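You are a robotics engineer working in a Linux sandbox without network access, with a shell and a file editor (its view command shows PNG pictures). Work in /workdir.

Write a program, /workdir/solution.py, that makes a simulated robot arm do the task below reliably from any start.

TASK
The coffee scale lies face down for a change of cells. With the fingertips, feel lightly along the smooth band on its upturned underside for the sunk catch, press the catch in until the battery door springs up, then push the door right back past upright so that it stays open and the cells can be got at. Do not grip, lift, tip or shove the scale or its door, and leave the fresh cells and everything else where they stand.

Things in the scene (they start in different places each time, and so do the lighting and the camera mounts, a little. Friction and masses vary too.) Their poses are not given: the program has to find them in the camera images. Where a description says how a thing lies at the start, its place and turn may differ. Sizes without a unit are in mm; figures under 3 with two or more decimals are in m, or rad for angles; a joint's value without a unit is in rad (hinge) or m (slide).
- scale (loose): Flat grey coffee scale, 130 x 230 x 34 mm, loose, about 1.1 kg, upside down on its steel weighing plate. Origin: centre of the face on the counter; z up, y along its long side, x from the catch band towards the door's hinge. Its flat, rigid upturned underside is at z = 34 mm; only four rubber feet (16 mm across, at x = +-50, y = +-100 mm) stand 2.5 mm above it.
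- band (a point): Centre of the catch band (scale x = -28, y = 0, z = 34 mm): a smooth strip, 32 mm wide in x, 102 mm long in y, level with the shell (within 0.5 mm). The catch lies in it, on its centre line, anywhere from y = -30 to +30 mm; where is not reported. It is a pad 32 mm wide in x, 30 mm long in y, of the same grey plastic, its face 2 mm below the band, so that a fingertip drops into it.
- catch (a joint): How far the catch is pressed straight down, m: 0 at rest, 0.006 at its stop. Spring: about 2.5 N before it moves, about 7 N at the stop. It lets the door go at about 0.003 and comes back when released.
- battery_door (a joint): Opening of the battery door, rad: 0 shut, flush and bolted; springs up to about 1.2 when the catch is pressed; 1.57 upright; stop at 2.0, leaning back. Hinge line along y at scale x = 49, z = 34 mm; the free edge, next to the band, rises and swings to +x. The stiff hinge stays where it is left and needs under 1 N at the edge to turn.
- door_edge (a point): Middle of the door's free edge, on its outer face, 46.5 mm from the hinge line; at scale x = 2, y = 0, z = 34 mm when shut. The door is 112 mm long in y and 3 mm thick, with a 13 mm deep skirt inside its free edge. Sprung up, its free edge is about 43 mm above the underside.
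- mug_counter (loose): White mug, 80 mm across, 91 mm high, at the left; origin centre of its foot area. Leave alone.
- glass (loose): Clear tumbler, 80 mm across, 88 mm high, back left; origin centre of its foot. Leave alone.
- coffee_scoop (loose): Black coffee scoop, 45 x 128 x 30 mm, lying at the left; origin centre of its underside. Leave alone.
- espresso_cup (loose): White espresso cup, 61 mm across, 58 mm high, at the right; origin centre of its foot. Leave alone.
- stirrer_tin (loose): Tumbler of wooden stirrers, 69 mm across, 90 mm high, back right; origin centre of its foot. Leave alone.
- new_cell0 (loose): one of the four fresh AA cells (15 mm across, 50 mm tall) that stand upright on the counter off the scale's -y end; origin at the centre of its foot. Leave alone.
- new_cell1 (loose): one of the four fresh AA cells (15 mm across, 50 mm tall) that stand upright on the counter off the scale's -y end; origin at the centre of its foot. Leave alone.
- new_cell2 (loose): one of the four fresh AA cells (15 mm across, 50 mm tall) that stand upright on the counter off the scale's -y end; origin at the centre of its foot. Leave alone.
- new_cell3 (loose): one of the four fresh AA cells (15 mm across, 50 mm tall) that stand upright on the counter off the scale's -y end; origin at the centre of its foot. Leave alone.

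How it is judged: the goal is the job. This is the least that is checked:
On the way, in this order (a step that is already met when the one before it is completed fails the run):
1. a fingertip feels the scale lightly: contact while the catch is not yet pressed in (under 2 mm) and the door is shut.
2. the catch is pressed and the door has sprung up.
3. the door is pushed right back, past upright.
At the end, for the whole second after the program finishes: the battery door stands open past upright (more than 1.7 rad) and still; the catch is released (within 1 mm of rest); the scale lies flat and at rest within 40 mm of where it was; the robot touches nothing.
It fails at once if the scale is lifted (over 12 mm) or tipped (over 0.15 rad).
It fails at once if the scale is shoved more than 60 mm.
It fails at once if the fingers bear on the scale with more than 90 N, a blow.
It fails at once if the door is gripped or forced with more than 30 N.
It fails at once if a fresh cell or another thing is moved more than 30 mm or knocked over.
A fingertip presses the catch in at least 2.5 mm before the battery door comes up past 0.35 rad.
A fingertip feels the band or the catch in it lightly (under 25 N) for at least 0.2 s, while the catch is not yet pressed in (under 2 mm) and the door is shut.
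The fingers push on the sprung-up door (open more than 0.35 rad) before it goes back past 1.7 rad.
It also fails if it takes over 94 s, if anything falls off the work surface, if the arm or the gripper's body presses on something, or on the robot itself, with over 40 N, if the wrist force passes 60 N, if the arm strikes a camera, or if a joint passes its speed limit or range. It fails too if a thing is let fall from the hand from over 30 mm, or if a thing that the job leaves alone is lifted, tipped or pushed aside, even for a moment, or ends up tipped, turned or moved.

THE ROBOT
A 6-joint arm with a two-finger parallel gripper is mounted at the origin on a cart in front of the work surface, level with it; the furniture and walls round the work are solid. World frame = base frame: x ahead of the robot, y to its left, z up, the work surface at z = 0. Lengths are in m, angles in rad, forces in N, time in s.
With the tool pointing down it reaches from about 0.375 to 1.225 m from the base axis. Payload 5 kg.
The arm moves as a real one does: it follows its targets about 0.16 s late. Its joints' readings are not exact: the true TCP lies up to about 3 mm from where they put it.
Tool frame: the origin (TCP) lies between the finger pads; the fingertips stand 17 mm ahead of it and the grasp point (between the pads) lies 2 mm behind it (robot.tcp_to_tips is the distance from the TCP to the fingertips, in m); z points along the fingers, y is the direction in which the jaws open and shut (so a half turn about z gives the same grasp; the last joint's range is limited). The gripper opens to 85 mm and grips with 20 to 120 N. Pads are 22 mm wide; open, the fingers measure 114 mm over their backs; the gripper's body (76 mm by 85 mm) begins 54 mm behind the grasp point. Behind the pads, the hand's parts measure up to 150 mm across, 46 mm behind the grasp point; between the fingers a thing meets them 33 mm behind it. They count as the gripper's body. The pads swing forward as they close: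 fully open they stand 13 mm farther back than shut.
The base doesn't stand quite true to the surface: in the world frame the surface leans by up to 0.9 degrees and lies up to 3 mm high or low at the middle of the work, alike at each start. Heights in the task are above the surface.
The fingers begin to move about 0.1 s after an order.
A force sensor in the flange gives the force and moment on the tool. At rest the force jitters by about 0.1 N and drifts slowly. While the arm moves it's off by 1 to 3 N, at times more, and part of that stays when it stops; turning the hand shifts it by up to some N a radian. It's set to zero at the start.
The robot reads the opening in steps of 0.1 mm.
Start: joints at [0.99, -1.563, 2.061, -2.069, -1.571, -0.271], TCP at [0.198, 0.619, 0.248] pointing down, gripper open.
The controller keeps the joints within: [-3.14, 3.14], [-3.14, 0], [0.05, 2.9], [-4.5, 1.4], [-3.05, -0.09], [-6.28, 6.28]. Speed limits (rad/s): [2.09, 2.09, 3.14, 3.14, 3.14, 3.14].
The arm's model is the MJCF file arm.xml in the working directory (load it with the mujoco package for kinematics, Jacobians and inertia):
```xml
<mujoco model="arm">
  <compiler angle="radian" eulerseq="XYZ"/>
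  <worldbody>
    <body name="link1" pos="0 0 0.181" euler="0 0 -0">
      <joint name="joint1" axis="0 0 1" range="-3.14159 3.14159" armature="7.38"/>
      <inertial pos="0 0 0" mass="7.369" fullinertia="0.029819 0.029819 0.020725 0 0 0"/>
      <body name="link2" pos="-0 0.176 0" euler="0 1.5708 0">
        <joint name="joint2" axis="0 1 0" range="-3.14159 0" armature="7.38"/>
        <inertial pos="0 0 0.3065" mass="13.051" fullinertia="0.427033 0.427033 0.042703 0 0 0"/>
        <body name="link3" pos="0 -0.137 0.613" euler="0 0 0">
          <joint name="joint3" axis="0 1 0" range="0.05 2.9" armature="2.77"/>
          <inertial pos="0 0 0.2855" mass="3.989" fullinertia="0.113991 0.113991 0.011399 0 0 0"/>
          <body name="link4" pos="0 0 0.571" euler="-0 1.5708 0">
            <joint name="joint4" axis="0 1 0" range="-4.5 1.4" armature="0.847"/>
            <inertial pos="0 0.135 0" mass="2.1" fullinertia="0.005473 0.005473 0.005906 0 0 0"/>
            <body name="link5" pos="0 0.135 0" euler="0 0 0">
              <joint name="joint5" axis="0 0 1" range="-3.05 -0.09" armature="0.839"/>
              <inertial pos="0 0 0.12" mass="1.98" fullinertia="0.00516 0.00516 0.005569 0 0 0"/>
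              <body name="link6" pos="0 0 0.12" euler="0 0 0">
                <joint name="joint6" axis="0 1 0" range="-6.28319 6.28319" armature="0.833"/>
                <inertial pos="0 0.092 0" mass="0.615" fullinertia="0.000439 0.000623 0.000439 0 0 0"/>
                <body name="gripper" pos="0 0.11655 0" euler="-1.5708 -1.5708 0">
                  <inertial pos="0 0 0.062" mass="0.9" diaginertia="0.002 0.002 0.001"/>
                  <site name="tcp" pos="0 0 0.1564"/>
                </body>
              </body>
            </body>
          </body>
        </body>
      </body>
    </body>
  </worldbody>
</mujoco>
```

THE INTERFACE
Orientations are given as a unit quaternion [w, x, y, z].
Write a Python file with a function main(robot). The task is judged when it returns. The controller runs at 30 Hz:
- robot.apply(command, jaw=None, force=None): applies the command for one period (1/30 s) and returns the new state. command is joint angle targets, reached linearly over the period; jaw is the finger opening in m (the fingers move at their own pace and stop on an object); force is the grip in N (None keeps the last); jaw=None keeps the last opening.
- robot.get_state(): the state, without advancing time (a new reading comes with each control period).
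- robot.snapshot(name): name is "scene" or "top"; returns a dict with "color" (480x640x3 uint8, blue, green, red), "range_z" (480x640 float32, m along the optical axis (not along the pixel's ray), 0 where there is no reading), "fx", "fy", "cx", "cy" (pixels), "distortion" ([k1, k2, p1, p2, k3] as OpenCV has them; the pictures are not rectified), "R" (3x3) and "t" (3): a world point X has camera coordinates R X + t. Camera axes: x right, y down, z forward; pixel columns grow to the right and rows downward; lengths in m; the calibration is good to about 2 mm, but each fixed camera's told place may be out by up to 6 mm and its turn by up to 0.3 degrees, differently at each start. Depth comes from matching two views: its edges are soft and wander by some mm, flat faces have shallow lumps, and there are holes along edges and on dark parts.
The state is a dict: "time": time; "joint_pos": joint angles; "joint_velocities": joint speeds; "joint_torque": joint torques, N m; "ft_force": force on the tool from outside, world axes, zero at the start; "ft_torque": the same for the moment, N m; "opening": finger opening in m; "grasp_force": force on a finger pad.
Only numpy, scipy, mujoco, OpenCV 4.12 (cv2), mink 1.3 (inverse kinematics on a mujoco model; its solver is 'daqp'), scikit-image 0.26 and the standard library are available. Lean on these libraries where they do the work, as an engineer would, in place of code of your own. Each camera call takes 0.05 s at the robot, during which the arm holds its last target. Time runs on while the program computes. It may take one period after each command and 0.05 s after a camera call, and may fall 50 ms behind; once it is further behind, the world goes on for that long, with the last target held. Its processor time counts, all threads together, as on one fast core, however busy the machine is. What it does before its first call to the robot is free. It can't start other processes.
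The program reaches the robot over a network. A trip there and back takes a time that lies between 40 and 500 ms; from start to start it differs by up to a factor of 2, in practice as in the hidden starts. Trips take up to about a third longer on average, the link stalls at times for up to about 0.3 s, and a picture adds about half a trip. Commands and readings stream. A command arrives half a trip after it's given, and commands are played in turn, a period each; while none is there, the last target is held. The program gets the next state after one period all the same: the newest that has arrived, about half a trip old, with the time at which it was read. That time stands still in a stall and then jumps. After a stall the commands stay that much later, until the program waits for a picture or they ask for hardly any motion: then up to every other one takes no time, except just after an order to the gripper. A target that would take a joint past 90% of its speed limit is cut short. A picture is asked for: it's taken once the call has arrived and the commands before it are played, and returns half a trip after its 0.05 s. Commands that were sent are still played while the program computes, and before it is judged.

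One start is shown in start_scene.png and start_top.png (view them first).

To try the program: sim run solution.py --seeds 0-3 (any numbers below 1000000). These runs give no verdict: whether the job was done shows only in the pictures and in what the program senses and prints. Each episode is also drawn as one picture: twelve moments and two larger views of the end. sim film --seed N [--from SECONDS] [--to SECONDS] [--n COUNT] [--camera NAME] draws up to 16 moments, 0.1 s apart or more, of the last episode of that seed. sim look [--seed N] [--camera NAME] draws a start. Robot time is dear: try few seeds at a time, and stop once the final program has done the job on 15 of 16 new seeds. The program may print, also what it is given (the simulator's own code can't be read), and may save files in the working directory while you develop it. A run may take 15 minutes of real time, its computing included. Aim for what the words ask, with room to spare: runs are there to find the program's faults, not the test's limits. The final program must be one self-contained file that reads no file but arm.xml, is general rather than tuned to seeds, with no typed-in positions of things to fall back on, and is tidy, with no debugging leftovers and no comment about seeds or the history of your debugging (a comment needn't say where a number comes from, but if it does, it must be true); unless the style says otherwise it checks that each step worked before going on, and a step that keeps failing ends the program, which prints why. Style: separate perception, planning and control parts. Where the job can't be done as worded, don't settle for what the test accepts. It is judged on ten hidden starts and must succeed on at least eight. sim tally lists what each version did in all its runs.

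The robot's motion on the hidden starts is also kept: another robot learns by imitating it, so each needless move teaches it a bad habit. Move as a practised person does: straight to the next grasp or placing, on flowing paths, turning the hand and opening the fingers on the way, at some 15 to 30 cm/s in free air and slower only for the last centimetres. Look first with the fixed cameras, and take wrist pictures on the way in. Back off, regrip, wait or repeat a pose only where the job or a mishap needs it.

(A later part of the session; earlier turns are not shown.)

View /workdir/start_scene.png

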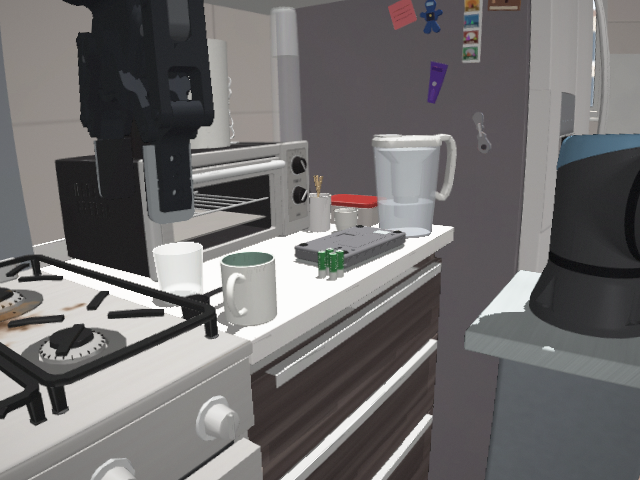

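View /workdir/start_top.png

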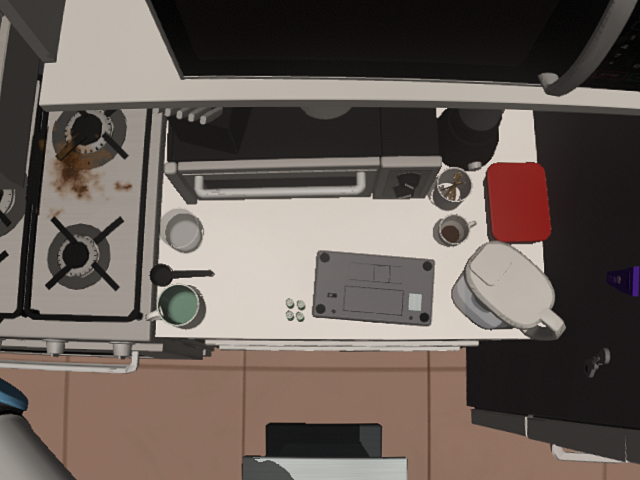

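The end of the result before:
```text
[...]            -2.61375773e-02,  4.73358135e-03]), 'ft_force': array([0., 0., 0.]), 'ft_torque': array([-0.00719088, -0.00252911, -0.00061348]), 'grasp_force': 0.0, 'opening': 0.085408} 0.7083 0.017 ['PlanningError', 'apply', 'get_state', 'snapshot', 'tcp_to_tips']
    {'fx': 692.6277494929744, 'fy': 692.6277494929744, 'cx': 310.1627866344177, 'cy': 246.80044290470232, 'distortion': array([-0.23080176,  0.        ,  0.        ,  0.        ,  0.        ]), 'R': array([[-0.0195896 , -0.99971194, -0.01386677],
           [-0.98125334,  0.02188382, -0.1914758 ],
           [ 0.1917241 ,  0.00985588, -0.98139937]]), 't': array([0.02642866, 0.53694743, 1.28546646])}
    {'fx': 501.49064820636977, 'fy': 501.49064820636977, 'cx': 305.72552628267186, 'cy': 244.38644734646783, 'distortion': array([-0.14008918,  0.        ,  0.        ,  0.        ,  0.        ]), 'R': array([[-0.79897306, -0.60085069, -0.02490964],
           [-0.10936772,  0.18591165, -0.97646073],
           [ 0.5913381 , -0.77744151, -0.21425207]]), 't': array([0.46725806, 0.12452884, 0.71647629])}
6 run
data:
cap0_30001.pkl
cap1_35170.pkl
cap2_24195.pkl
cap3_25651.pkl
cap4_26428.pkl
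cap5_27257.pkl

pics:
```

```bash
cd /workdir; cat > v.py <<'E'
import pickle,glob,cv2,numpy as np
def ortho(s,z,x0,x1,y0,y1,res):
    xs=np.arange(x1,x0,-res);ys=np.arange(y1,y0,-res)
    X,Y=np.meshgrid(xs,ys,indexing='ij')
    P=np.stack([X,Y,np.full_like(X,z)],-1).reshape(-1,3)
    K=np.array([[s['fx'],0,s['cx']],[0,s['fy'],s['cy']],[0,0,1]])
    uv=cv2.projectPoints(P,cv2.Rodrigues(s['R'])[0],s['t'],K,s['distortion'])[0].reshape(*X.shape,2).astype('f4')
    return cv2.remap(s['color'],uv[...,0],uv[...,1],cv2.INTER_CUBIC)
def cloud(s):
    K=np.array([[s['fx'],0,s['cx']],[0,s['fy'],s['cy']],[0,0,1]])
    u,v=np.meshgrid(np.arange(640),np.arange(480))
    n=cv2.undistortPoints(np.stack([u,v],-1).reshape(-1,1,2).astype('f8'),K,s['distortion']).reshape(480,640,2)
    z=s['range_z'][...,None]
    P=(np.concatenate([n*z,z],-1)-s['t'])@s['R']
    P[s['range_z']==0]=np.nan
    return P
if __name__=='__main__':
  A=[];B=[]
  for f in sorted(glob.glob('data/cap*')):
    d=pickle.load(open(f,'rb'));s=d['top']
    print(-s['R'].T@s['t'],-d['scene']['R'].T@d['scene']['t'])
    A.append(cv2.resize(s['color'][190:350,250:500],None,fx=3,fy=3,interpolation=cv2.INTER_CUBIC))
    P=cloud(s)
    h=cv2.applyColorMap(np.clip(np.nan_to_num(P[...,2],nan=-1)*4000+40,0,255).astype('u1'),cv2.COLORMAP_TURBO)
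    B.append(cv2.resize(h[190:350,250:500],None,fx=3,fy=3,interpolation=cv2.INTER_NEAREST))
  g=lambda A:np.vstack([np.hstack(A[i:i+2]) for i in(0,2,4)])
  cv2.imwrite('a.png',g(A));cv2.imwrite('b.png',g(B))
  h=cv2.applyColorMap(np.clip(np.nan_to_num(P[...,2],nan=-1)*400+40,0,255).astype('u1'),cv2.COLORMAP_TURBO)
  cv2.imwrite('c.png',np.hstack([h,s['color']]))
  for p in[(300,130),(300,180),(500,290),(520,280),(550,320),(450,185),(450,230),(100,200),(300,50),(300,100),(600,200),(180,305),(320,440),(460,120),(370,280),(250,250),(250,335)]: print(p,P[p[1],p[0]].round(3))
E
python3 v.py
```

View /workdir/a.png

View /workdir/b.png

View /workdir/c.png

```text
[0.30467355 0.01461643 1.34291539] [-0.04362869  0.78698093  0.28504274]
[ 0.29059529 -0.00394692  1.36696305] [-0.04833842  0.78655764  0.29360524]
[0.30447359 0.00399141 1.33827729] [-0.02747243  0.80532489  0.28806031]
[ 0.30587194 -0.00430049  1.36195402] [-0.03880827  0.7981709   0.29808648]
[0.28094428 0.00200119 1.3647349 ] [-0.03673369  0.81461938  0.28674328]
[0.30668146 0.00224716 1.33486108] [-0.03238047  0.80881431  0.30974234]
(300, 130) [0.723 0.019 0.214]
(300, 180) [nan nan nan]
(500, 290) [ 0.435 -0.301  0.224]
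(520, 280) [ 0.45  -0.338  0.219]
(550, 320) [ 0.381 -0.382  0.226]
(450, 185) [ 0.665 -0.268  0.041]
(450, 230) [ 0.582 -0.268  0.008]
(100, 200) [nan nan nan]
(300, 50) [0.628 0.009 0.701]
(300, 100) [0.611 0.012 0.612]
(600, 200) [ 0.563 -0.459  0.303]
(180, 305) [ 0.453  0.267 -0.001]
(320, 440) [ 0.114  0.003 -0.799]
(460, 120) [ 0.749 -0.268  0.176]
(370, 280) [ 0.491 -0.106 -0.01 ]
(250, 250) [0.555 0.126 0.016]
(250, 335) [ 0.392  0.132 -0.013]
```

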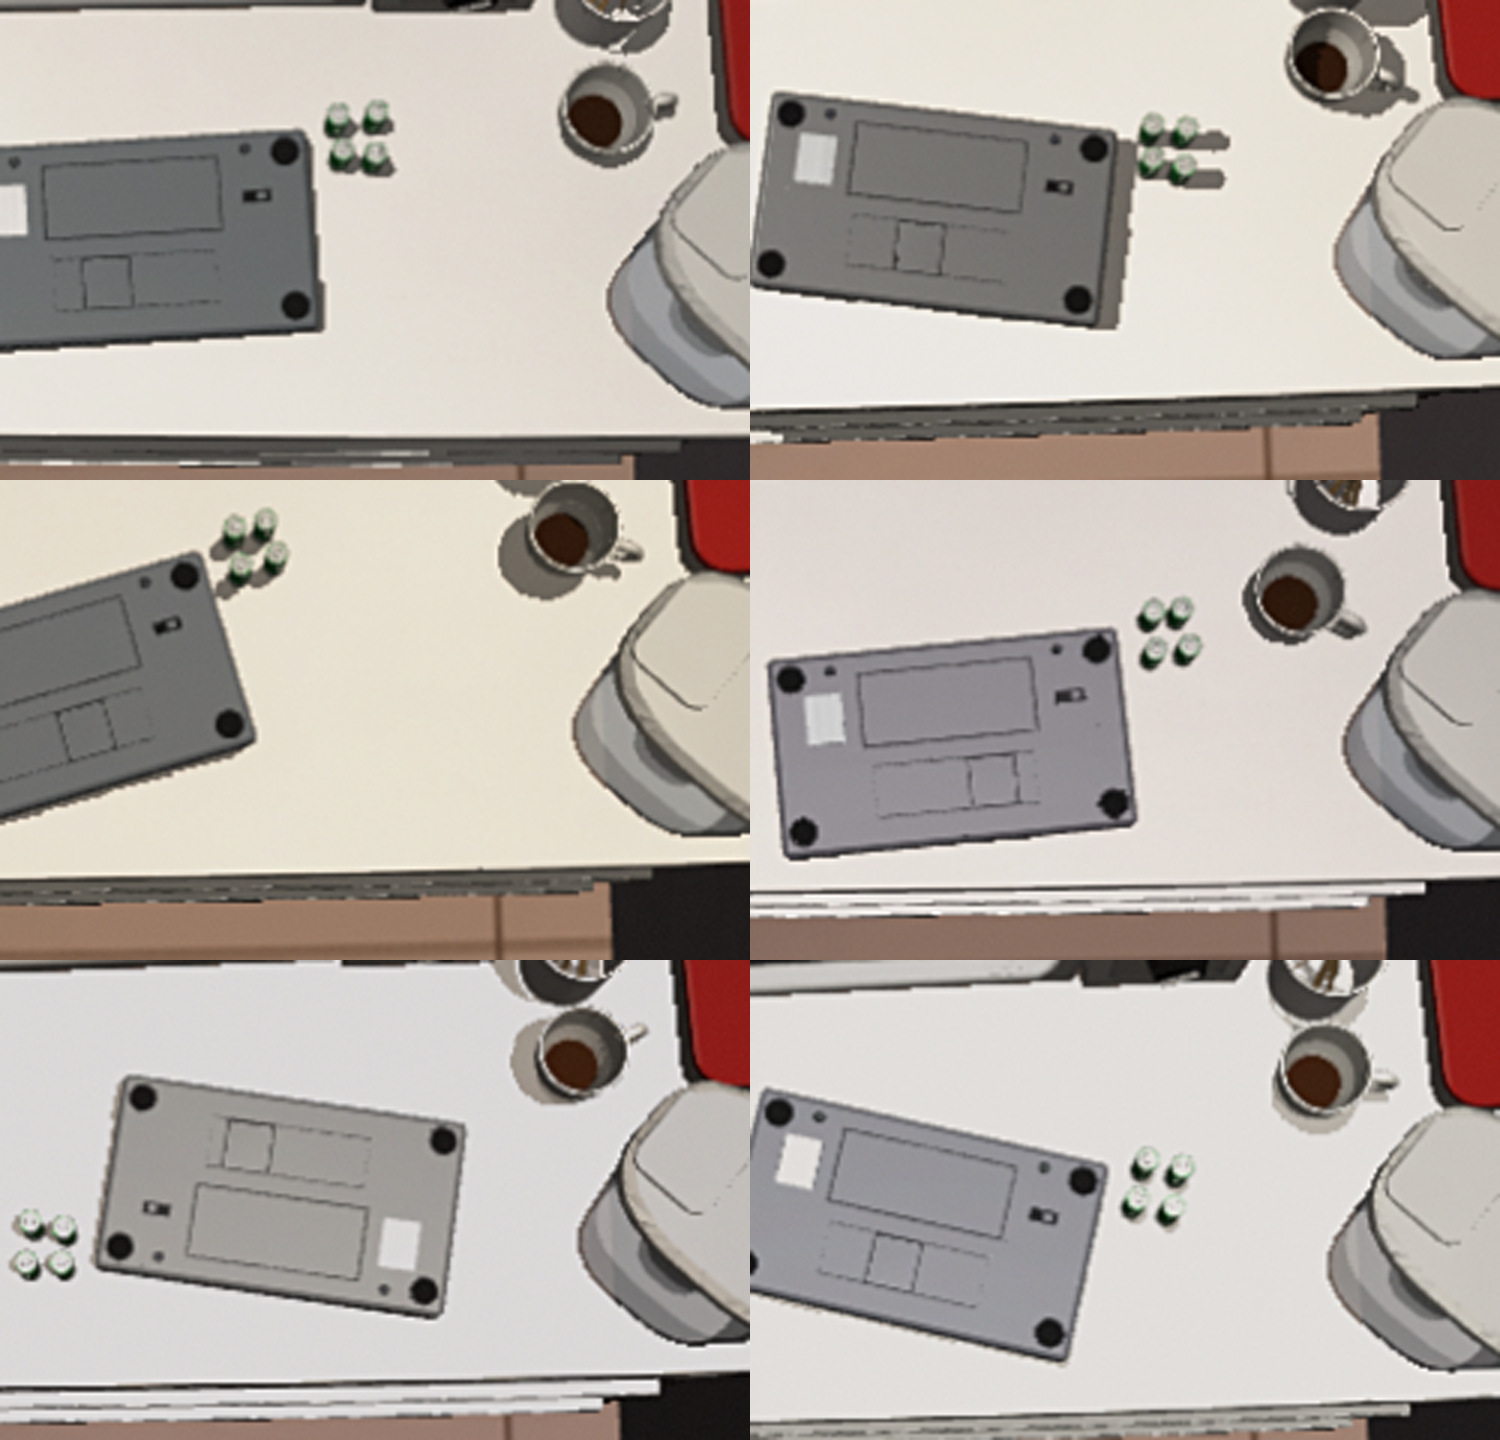

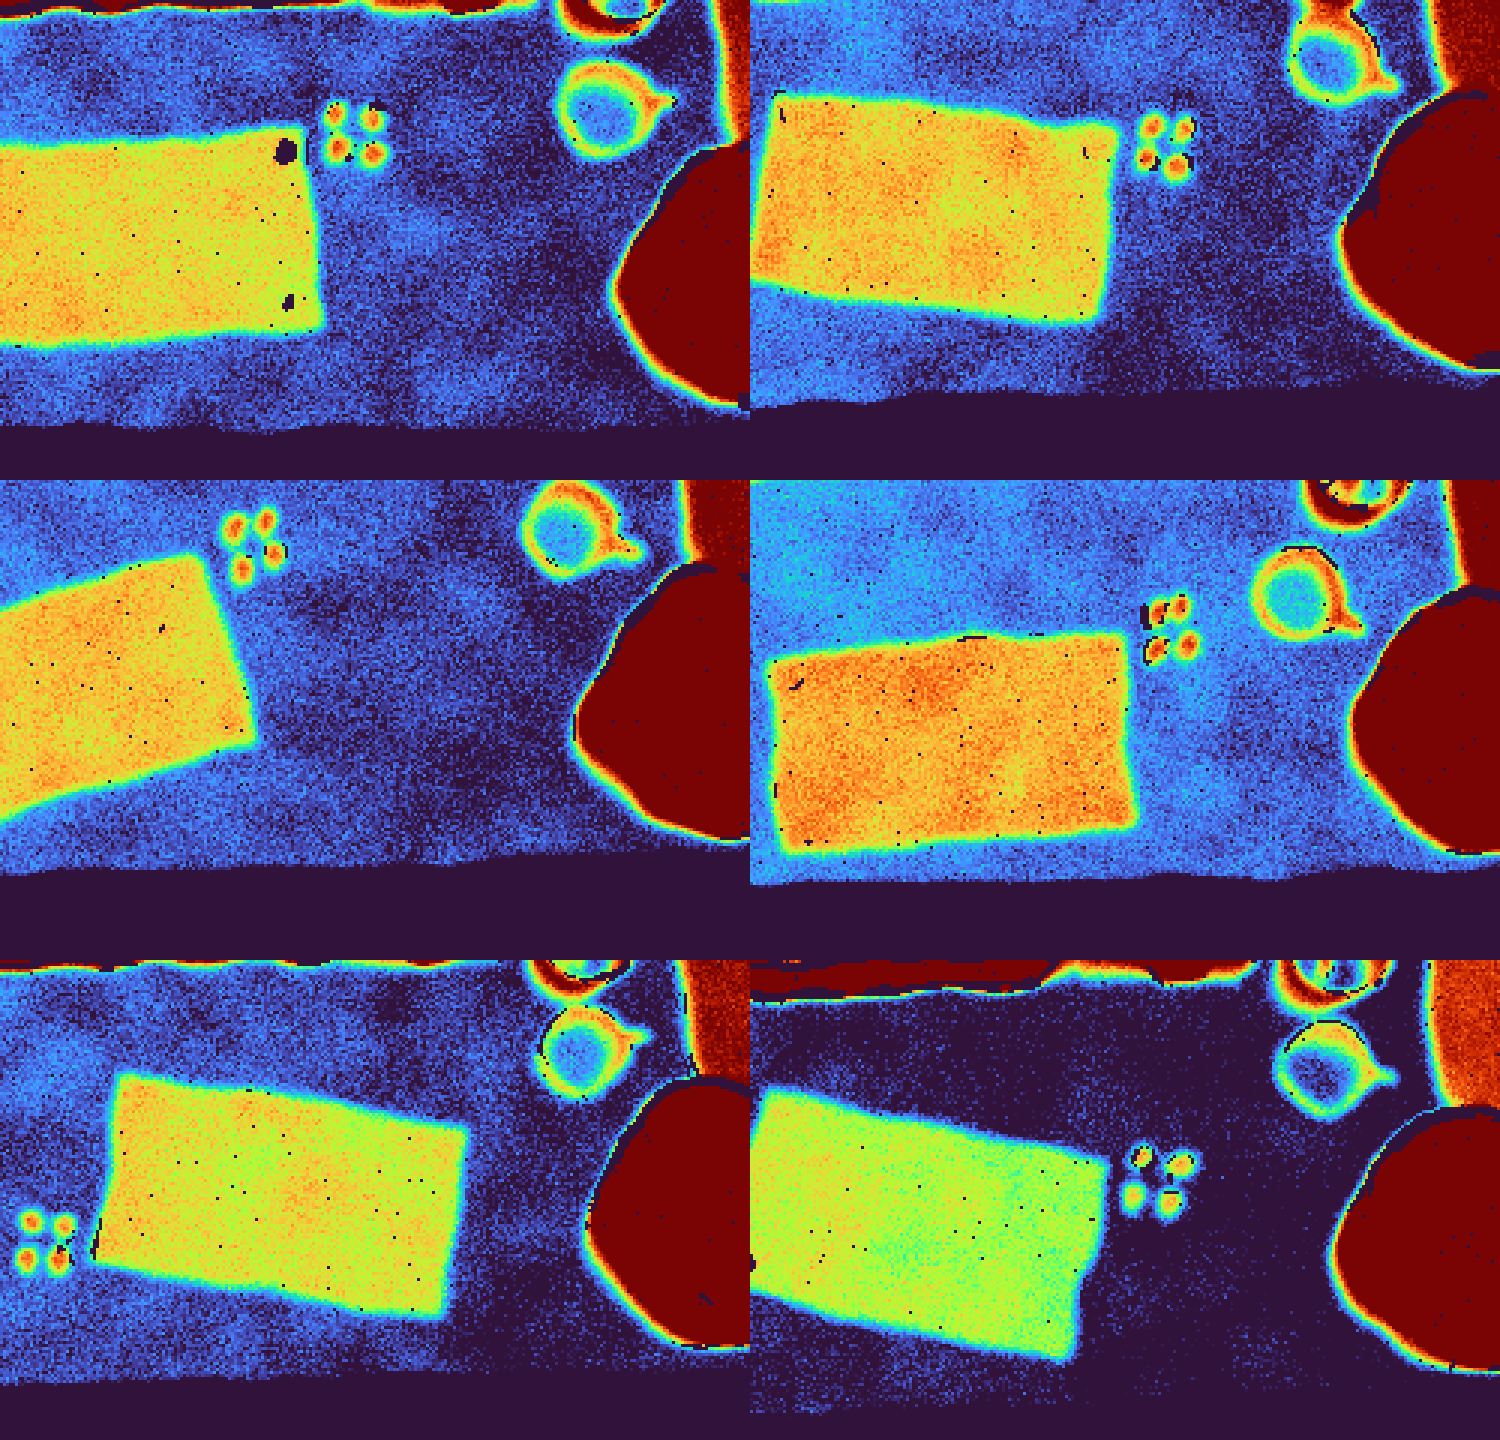

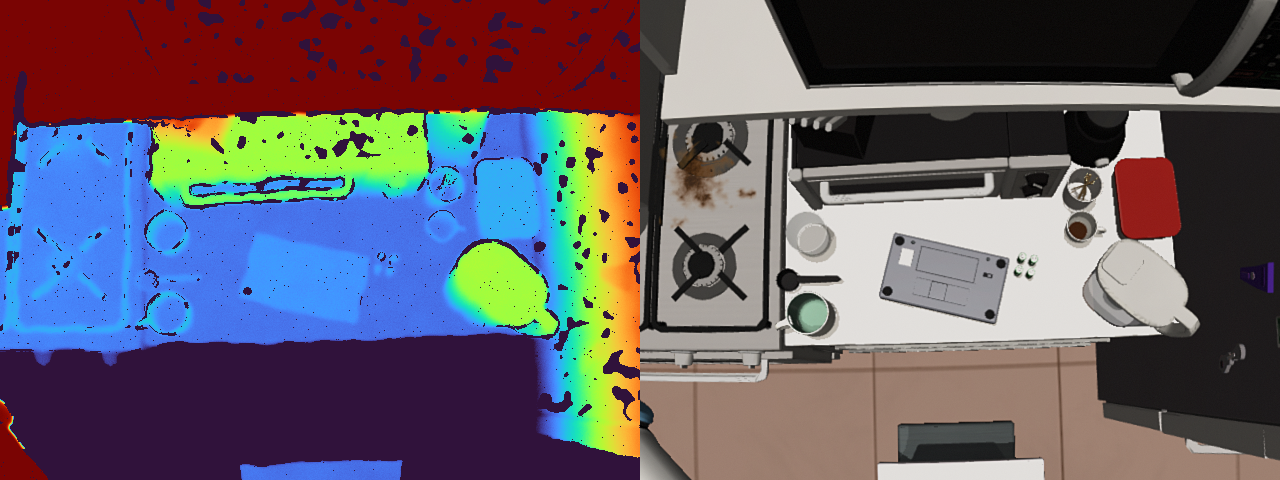

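```bash
cd /workdir; cat > v2.py <<'E'
from v import *
A=[];O=[];H=[];S=[]
for f in sorted(glob.glob('data/cap*')):
    d=pickle.load(open(f,'rb'));s=d['top'];c=d['scene']
    a=ortho(s,0.034,0.36,0.66,-0.25,0.25,0.001);b=ortho(c,0.034,0.36,0.66,-0.25,0.25,0.001)
    A.append(np.hstack([a,b,cv2.resize(c['color'][190:290,250:417],(500,a.shape[0]),interpolation=cv2.INTER_CUBIC)]))
    o=cv2.cvtColor(ortho(s,0.0,0.36,0.76,-0.45,0.6,0.001),6).astype('f4');O.append(o)
    for s_ in (s,c):
      P=cloud(s_).reshape(-1,3);P=P[np.isfinite(P[:,0])]
      m=(P[:,0]>.4)&(P[:,0]<.62)&(abs(P[:,1])<.2)&(abs(P[:,2])<.012)
      print('plane',np.linalg.lstsq(np.c_[P[m,:2]-[.5,0],np.ones(m.sum())],P[m,2],rcond=None)[0].round(4),end=' ')
      m=(abs(P[:,1])<.15)&(P[:,2]>.08)&(P[:,2]<.3)&(P[:,0]>.4)
      xm=np.percentile(P[m,0],1);print('toaster',xm.round(3),np.median(P[m&(P[:,0]<xm+.01),2]).round(3))
for o in O[1:]:
    a=np.s_[:,:250];b=np.s_[:,650:]
    print(cv2.phaseCorrelate(O[0][a].copy(),o[a].copy(),cv2.createHanningWindow(o[a].shape[::-1],5)))
cv2.imwrite('a.png',np.vstack(A))
cv2.imwrite('b.png',cv2.resize(c['color'][:260,40:260],None,fx=4,fy=4,interpolation=cv2.INTER_CUBIC))
E
python3 v2.py; sim look --seed 0 --camera nonsense
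```

View /workdir/a.png

View /workdir/b.png

```text
plane [ 0.0043  0.0119 -0.0035] toaster 0.626 0.186
plane [ 0.0055  0.0287 -0.0028] toaster 0.609 0.184
plane [ 0.014   0.018  -0.0027] toaster 0.626 0.187
plane [ 0.0454 -0.0176 -0.001 ] toaster 0.613 0.18
plane [ 0.0082  0.0217 -0.0027] toaster 0.614 0.186
plane [ 0.0143  0.03   -0.0053] toaster 0.618 0.181
plane [0.0026 0.0093 0.0011] toaster 0.621 0.191
plane [0.0133 0.0067 0.0017] toaster 0.615 0.189
plane [ 0.006   0.0069 -0.0041] toaster 0.621 0.186
plane [0.0263 0.0011 0.0019] toaster 0.619 0.188
plane [-0.0024  0.0025 -0.0072] toaster 0.615 0.18
plane [0.019  0.0135 0.0008] toaster 0.614 0.187
((-2.658398996637885, -0.4808070628326675), 1.1318987701416017)
((-6.634746622353504, 9.699219333139297), 1.1359168339538575)
((5.088655907539064, 6.475323949496897), 1.1756107189941407)
((2.165468383437897, 5.291860678429174), 1.1252316815185548)
((1.049028148067805, 9.662770345841068), 1.0036669186401368)
refused: cameras: scene, top
```

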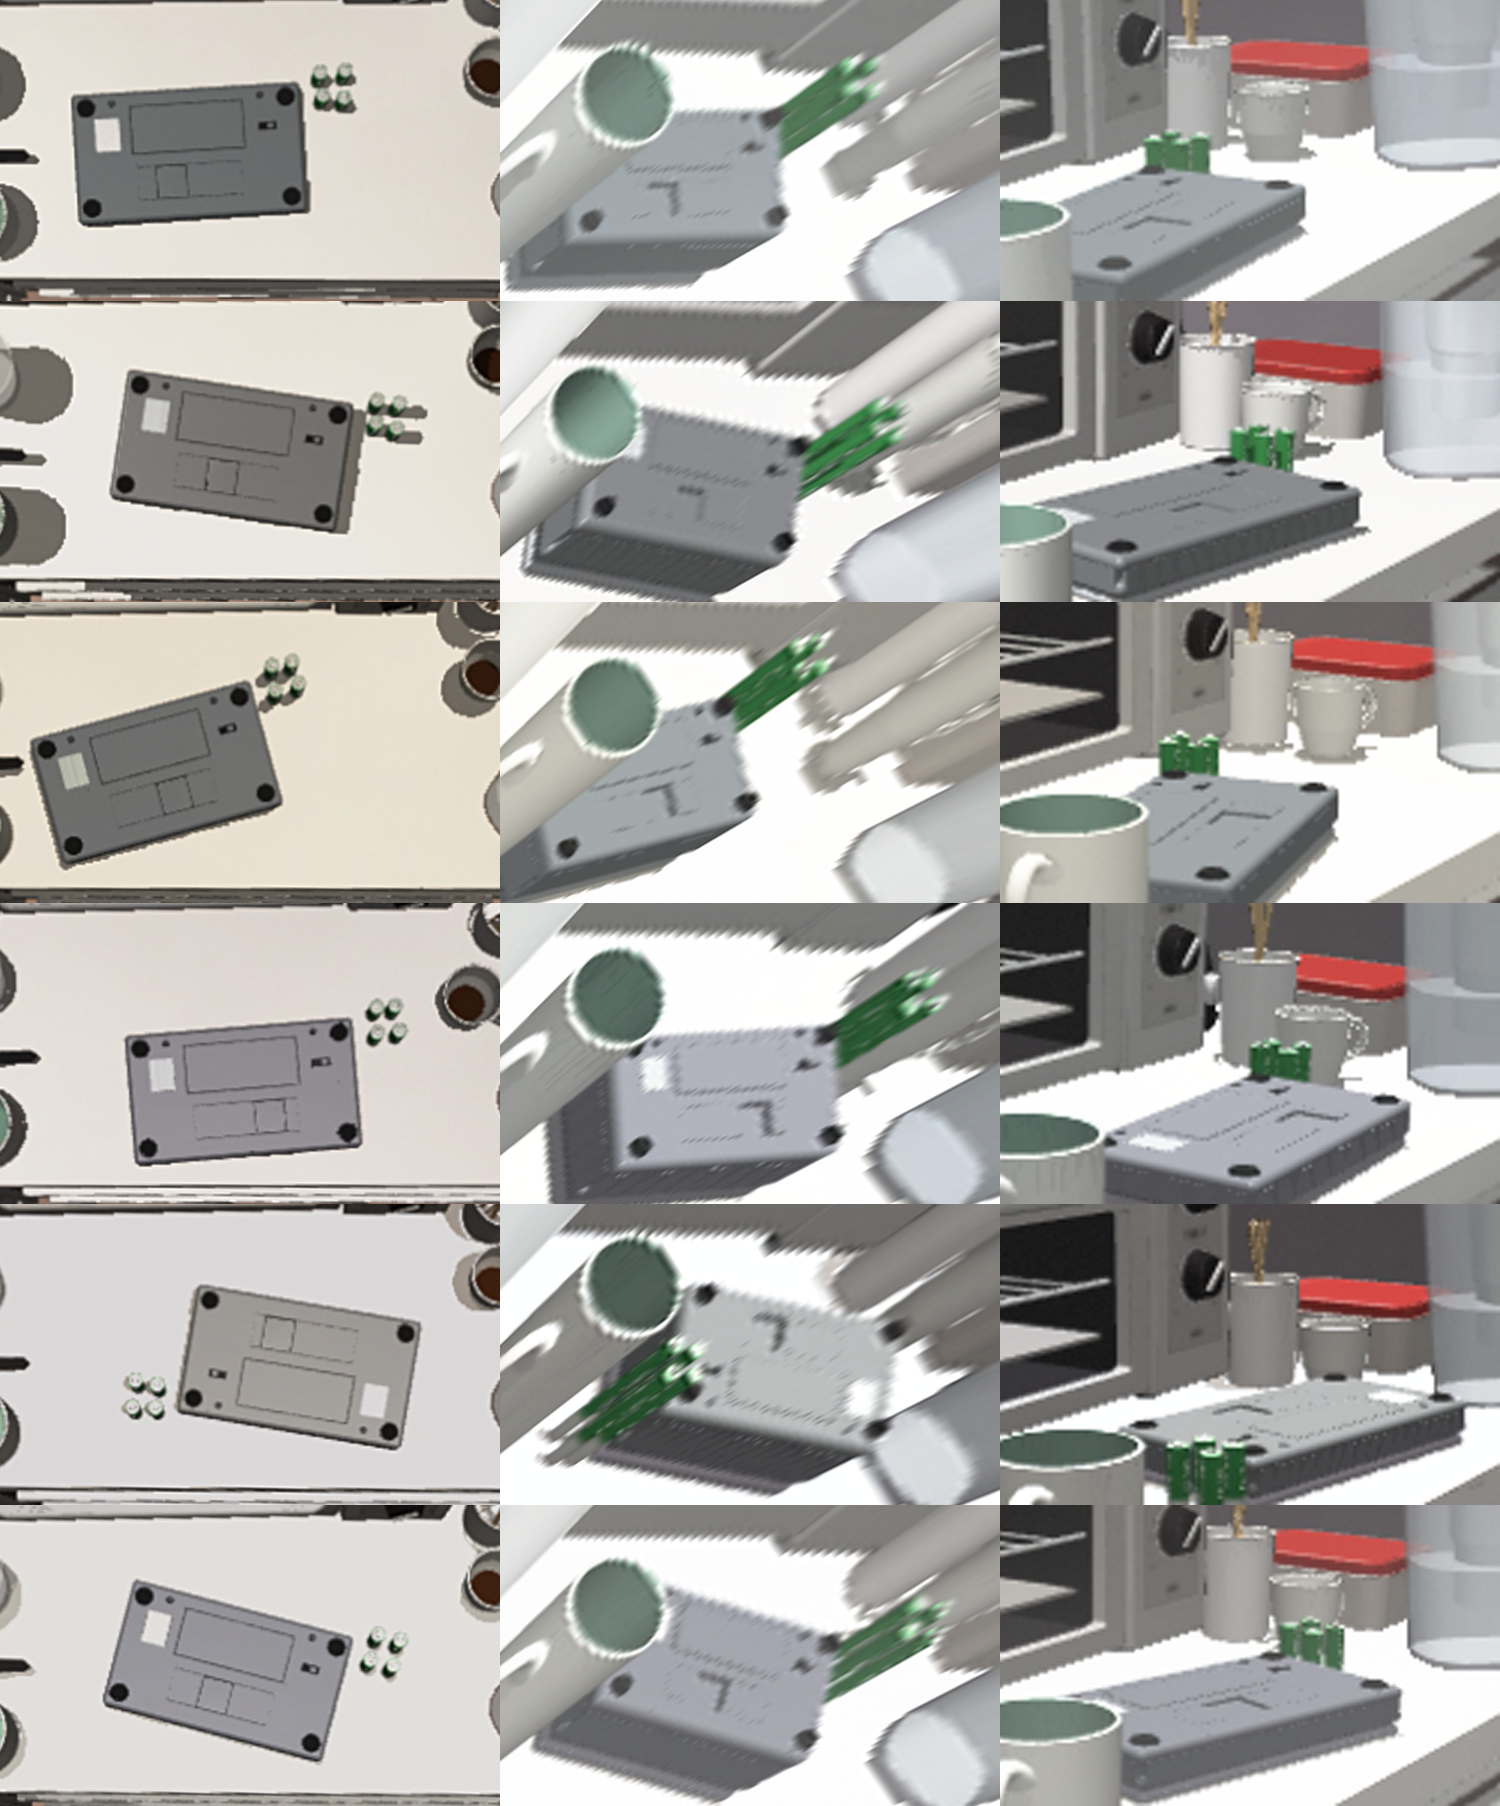

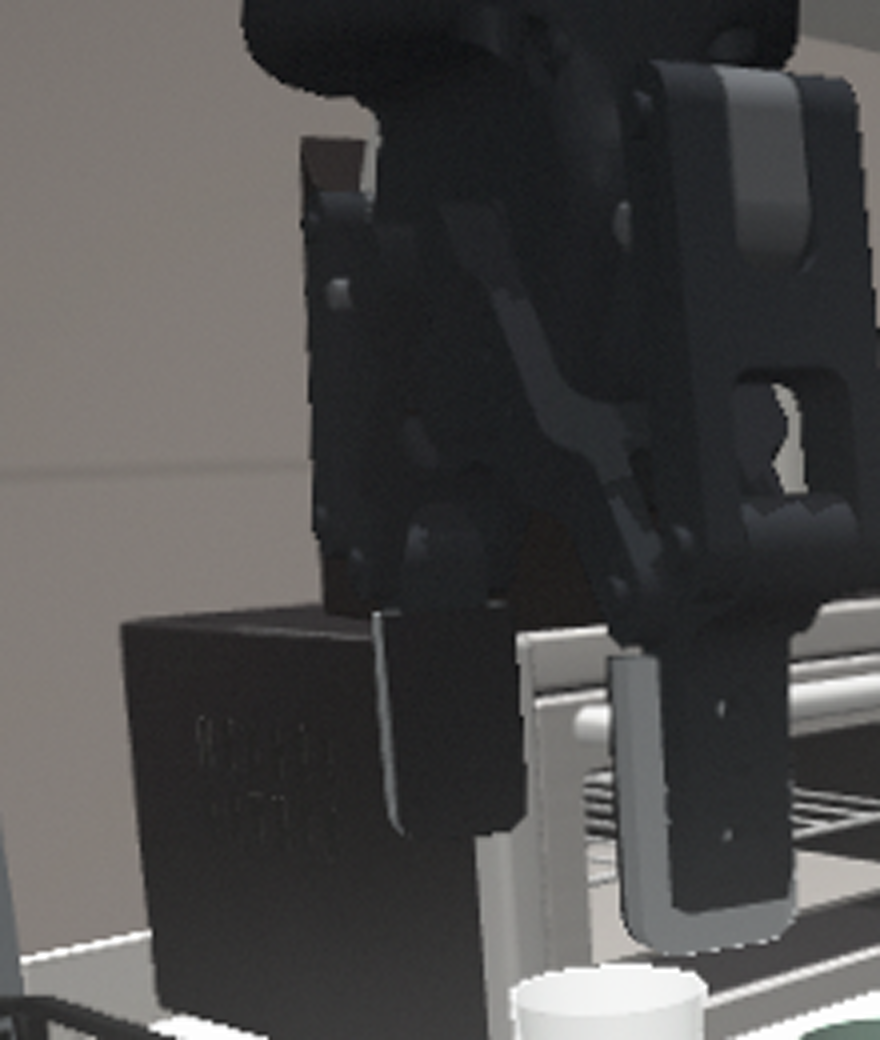

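```bash
cd /workdir; cat > perc.py <<'E'
from dataclasses import dataclass

import cv2
import mink
import mujoco
import numpy as np
from scipy.interpolate import BSpline
from scipy.optimize import least_squares
from scipy.spatial import cKDTree
from scipy.spatial.transform import Rotation, Slerp

DT = 1 / 30
UP = np.array([0.0, 0.0, 1.0])
SCALE_SIZE = (0.130, 0.230)
SCALE_HEIGHT = 0.034
FEET = np.array([[x, y, 0.0025] for x in (-0.05, 0.05) for y in (-0.1, 0.1)])
BAND_X = -0.028
HINGE_X = 0.049
DOOR_WIDTH = 0.0465
DOOR_LENGTH = 0.112


class Failure(Exception):
    """A step could not be done."""


class View:
    """One colour and depth picture with its calibration."""

    def __init__(self, shot):
        self.grey = cv2.cvtColor(shot["color"], cv2.COLOR_BGR2GRAY).astype(np.float32)
        self.depth = shot["range_z"]
        self.K = np.array([[shot["fx"], 0, shot["cx"]], [0, shot["fy"], shot["cy"]], [0, 0, 1]])
        self.distortion = np.asarray(shot["distortion"], float)
        self.R, self.t = np.asarray(shot["R"]), np.asarray(shot["t"])

    def cloud(self, step=2):
        """World points of the pixels that have a depth reading."""
        rows, cols = np.nonzero(self.depth[::step, ::step])
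        rows, cols = rows * step, cols * step
        pixels = np.c_[cols, rows].astype(float)[:, None]
        rays = cv2.undistortPoints(pixels, self.K, self.distortion)[:, 0]
        z = self.depth[rows, cols][:, None]
        return (np.c_[rays * z, z] - self.t) @ self.R

    def project(self, points):
        return cv2.projectPoints(points.reshape(-1, 3), cv2.Rodrigues(self.R)[0], self.t,
                                 self.K, self.distortion)[0].reshape(*points.shape[:-1], 2)

    def brightness(self, points):
        """Grey level seen at a grid of world points."""
        return cv2.remap(self.grey, self.project(points).astype(np.float32), None, cv2.INTER_LINEAR)


@dataclass
class Frame:
    """The scale's axes, with the origin at the centre of its upturned underside."""
    origin: np.ndarray
    axes: np.ndarray

    @staticmethod
    def on_plane(origin, normal, yaw):
        y = np.cross(normal, [np.cos(yaw), np.sin(yaw), 0])
        y /= np.linalg.norm(y)
        return Frame(np.asarray(origin), np.c_[np.cross(y, normal), y, normal])

    def world(self, local):
        return self.origin + np.asarray(local) @ self.axes.T

    def local(self, world):
        return (np.asarray(world) - self.origin) @ self.axes


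def grid(xs, ys, z=0.0):
    return np.stack(np.broadcast_arrays(np.asarray(xs)[:, None], np.asarray(ys)[None], z), -1)


def fit_counter(cloud):
    """Coefficients (a, b, c) of the work surface z = a x + b y + c."""
    near = cloud[(np.abs(cloud[:, 2]) < 0.015) & (cloud[:, 0] > 0.35)]
    A = np.c_[near[:, :2], np.ones(len(near))]
    return least_squares(lambda p: A @ p - near[:, 2], np.zeros(3), jac=lambda p: A,
                         loss="cauchy", f_scale=0.002).x


def find_slab(cloud, counter, cell=0.005):
    """Rough frame of the flat patch that has the scale's height and size."""
    height = cloud[:, 2] - cloud[:, :2] @ counter[:2] - counter[2]
    xy = cloud[np.abs(height - SCALE_HEIGHT) < 0.010, :2]
    corner = xy.min(0) - 4 * cell
    index = np.round((xy - corner) / cell).astype(int)
    mask = np.zeros(index.max(0) + 5, np.uint8)
    mask[tuple(index.T)] = 1
    mask = cv2.morphologyEx(mask, cv2.MORPH_CLOSE, np.ones((2, 2)), anchor=(0, 0))
    mask = cv2.morphologyEx(mask, cv2.MORPH_OPEN, np.ones((7, 7)))
    count, labels = cv2.connectedComponents(mask)
    best, best_misfit = None, 0.05
    for label in range(1, count):
        patch = xy[labels[tuple(index.T)] == label]
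        centre, size, angle = cv2.minAreaRect(patch.astype(np.float32))
        misfit = np.abs(np.sort(size) - SCALE_SIZE).sum()
        if misfit < best_misfit:
            best, best_misfit = (centre, np.radians(angle + 90 * (size[0] > size[1]))), misfit
    if best is None:
        raise Failure("nothing of the scale's size lies on the counter")
    centre, yaw = best
    normal = np.r_[-counter[:2], 1]
    z = counter @ np.r_[centre, 1] + SCALE_HEIGHT
    return Frame.on_plane(np.r_[centre, z], normal / np.linalg.norm(normal), yaw)


def align_to_feet(view, frame):
    """Refine the frame with the four black feet."""
    span = np.arange(-0.02, 0.0201, 0.001)
    disc = cv2.getStructuringElement(cv2.MORPH_ELLIPSE, (15, 15)).astype(np.float32)
    seen = []
    for foot in FEET:
        points = foot + grid(span, span)
        grey = view.brightness(frame.world(points))
        darkness = cv2.filter2D(grey, -1, disc / disc.sum())
        darkest = np.unravel_index(darkness.argmin(), darkness.shape)
        around = np.linalg.norm(points - points[darkest], axis=-1) < 0.011
        shell = np.median(view.brightness(frame.world(grid(span, span))))
        seen.append(points[around & (grey < (darkness.min() + shell) / 2)].mean(0))
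    seen = np.array(seen)
    shift = (seen - FEET).mean(0)
    turn = np.arctan2(np.cross(FEET, seen - shift)[:, 2].sum(), (FEET * (seen - shift))[:, :2].sum())
    rotation = Rotation.from_rotvec(turn * UP).as_matrix()
    err=np.abs(FEET @ rotation.T + shift - seen).max()
    print('feet',err,shift,turn)
    if not err < 0.004:
        raise Failure("the scale's feet are not where its outline puts them")
    return Frame(frame.world(shift), frame.axes @ rotation)


def seam_contrast(view, frame):
    """How much darker than its surroundings the door's hinge seam looks in this frame."""
    xs = HINGE_X + np.arange(-0.005, 0.0051, 0.001)
    ys = np.linspace(-0.4, 0.4, 41) * DOOR_LENGTH
    profile = view.brightness(frame.world(grid(xs, ys))).mean(1)
    return 1 - profile[3:-3].min() / profile.max()

def locate_scale(view):
    cloud=view.cloud()
    frame = align_to_feet(view, find_slab(cloud, fit_counter(cloud)))
    flipped = Frame(frame.origin, frame.axes * [-1, -1, 1])
    a,b=seam_contrast(view,frame),seam_contrast(view,flipped)
    print('seam',a,b)
    return frame if a>b else flipped
E
cat > t.py <<'E'
from perc import *
import pickle,glob,time
A=[]
for f in sorted(glob.glob('data/cap*')):
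    d=pickle.load(open(f,'rb'));t=time.time();v=View(d['top']);F=locate_scale(v);print(F.origin,np.degrees(np.arctan2(F.axes[1,0],F.axes[0,0])),F.axes[:,2],time.time()-t)
    A.append(v.brightness(F.world(grid(np.arange(-.075,.075,.0004),np.arange(-.125,.125,.0004)))))
cv2.imwrite('a.png',np.vstack([np.hstack(A[i:i+2]) for i in(0,2,4)]))
E
python3 t.py
```

View /workdir/a.png

```text
feet 0.00014595289410224144 [ 3.87175443e-03  3.50568475e-03 -1.14925430e-17] 0.01797833694651017
seam 0.20330942 0.024070203
[0.50802342 0.06138813 0.03266157] 3.6487645110780966 [-0.00903879 -0.02349879  0.999683  ] 0.02736210823059082
feet 0.00015913463526029403 [ 6.61702970e-05 -3.99705214e-03 -1.06251813e-17] -0.0007807921679973025
seam 0.025530756 0.20013565
[0.5117718  0.0186043  0.03222514] -8.368794320371196 [-0.01263844 -0.02469819  0.99961506] 0.018297910690307617
feet 0.0005772332191372881 [ 7.32475918e-04  9.00872029e-04 -1.14925430e-17] -0.017900523849866627
seam 0.18749064 0.0130985975
[0.4908236  0.09388432 0.03424956] 15.434053693525577 [-0.00908304 -0.02668217  0.9996027 ] 0.01748204231262207
feet 0.0005464568852508872 [ 1.24620928e-03  2.28645392e-03 -1.20346441e-17] 0.0356756455963689
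seam 0.23137677 0.027156472
[0.47263791 0.00650224 0.03551264] 4.828281490387404 [-0.00642301 -0.0189524   0.99979976] 0.01817941665649414
feet 0.0005823310757485795 [-7.53000025e-04 -1.73687547e-03 -9.54097912e-18] 0.026429568093801474
seam 0.21872836 0.032441318
[ 0.49909347 -0.04934592  0.02873737] 170.59082896927345 [-0.01142503 -0.02485994  0.99962566] 0.018343687057495117
feet 0.0003238429487636696 [-2.02718504e-03 -4.98416048e-03 -1.21430643e-17] -0.024865998874173595
seam 0.023962617 0.21949452
[0.49641392 0.0226883  0.02637062] -14.647699714020254 [-0.01034203 -0.02399555  0.99965857] 0.018726348876953125
[ WARN:0@0.767] global loadsave.cpp:1063 imwrite_ Unsupported depth image for selected encoder is fallbacked to CV_8U.
```

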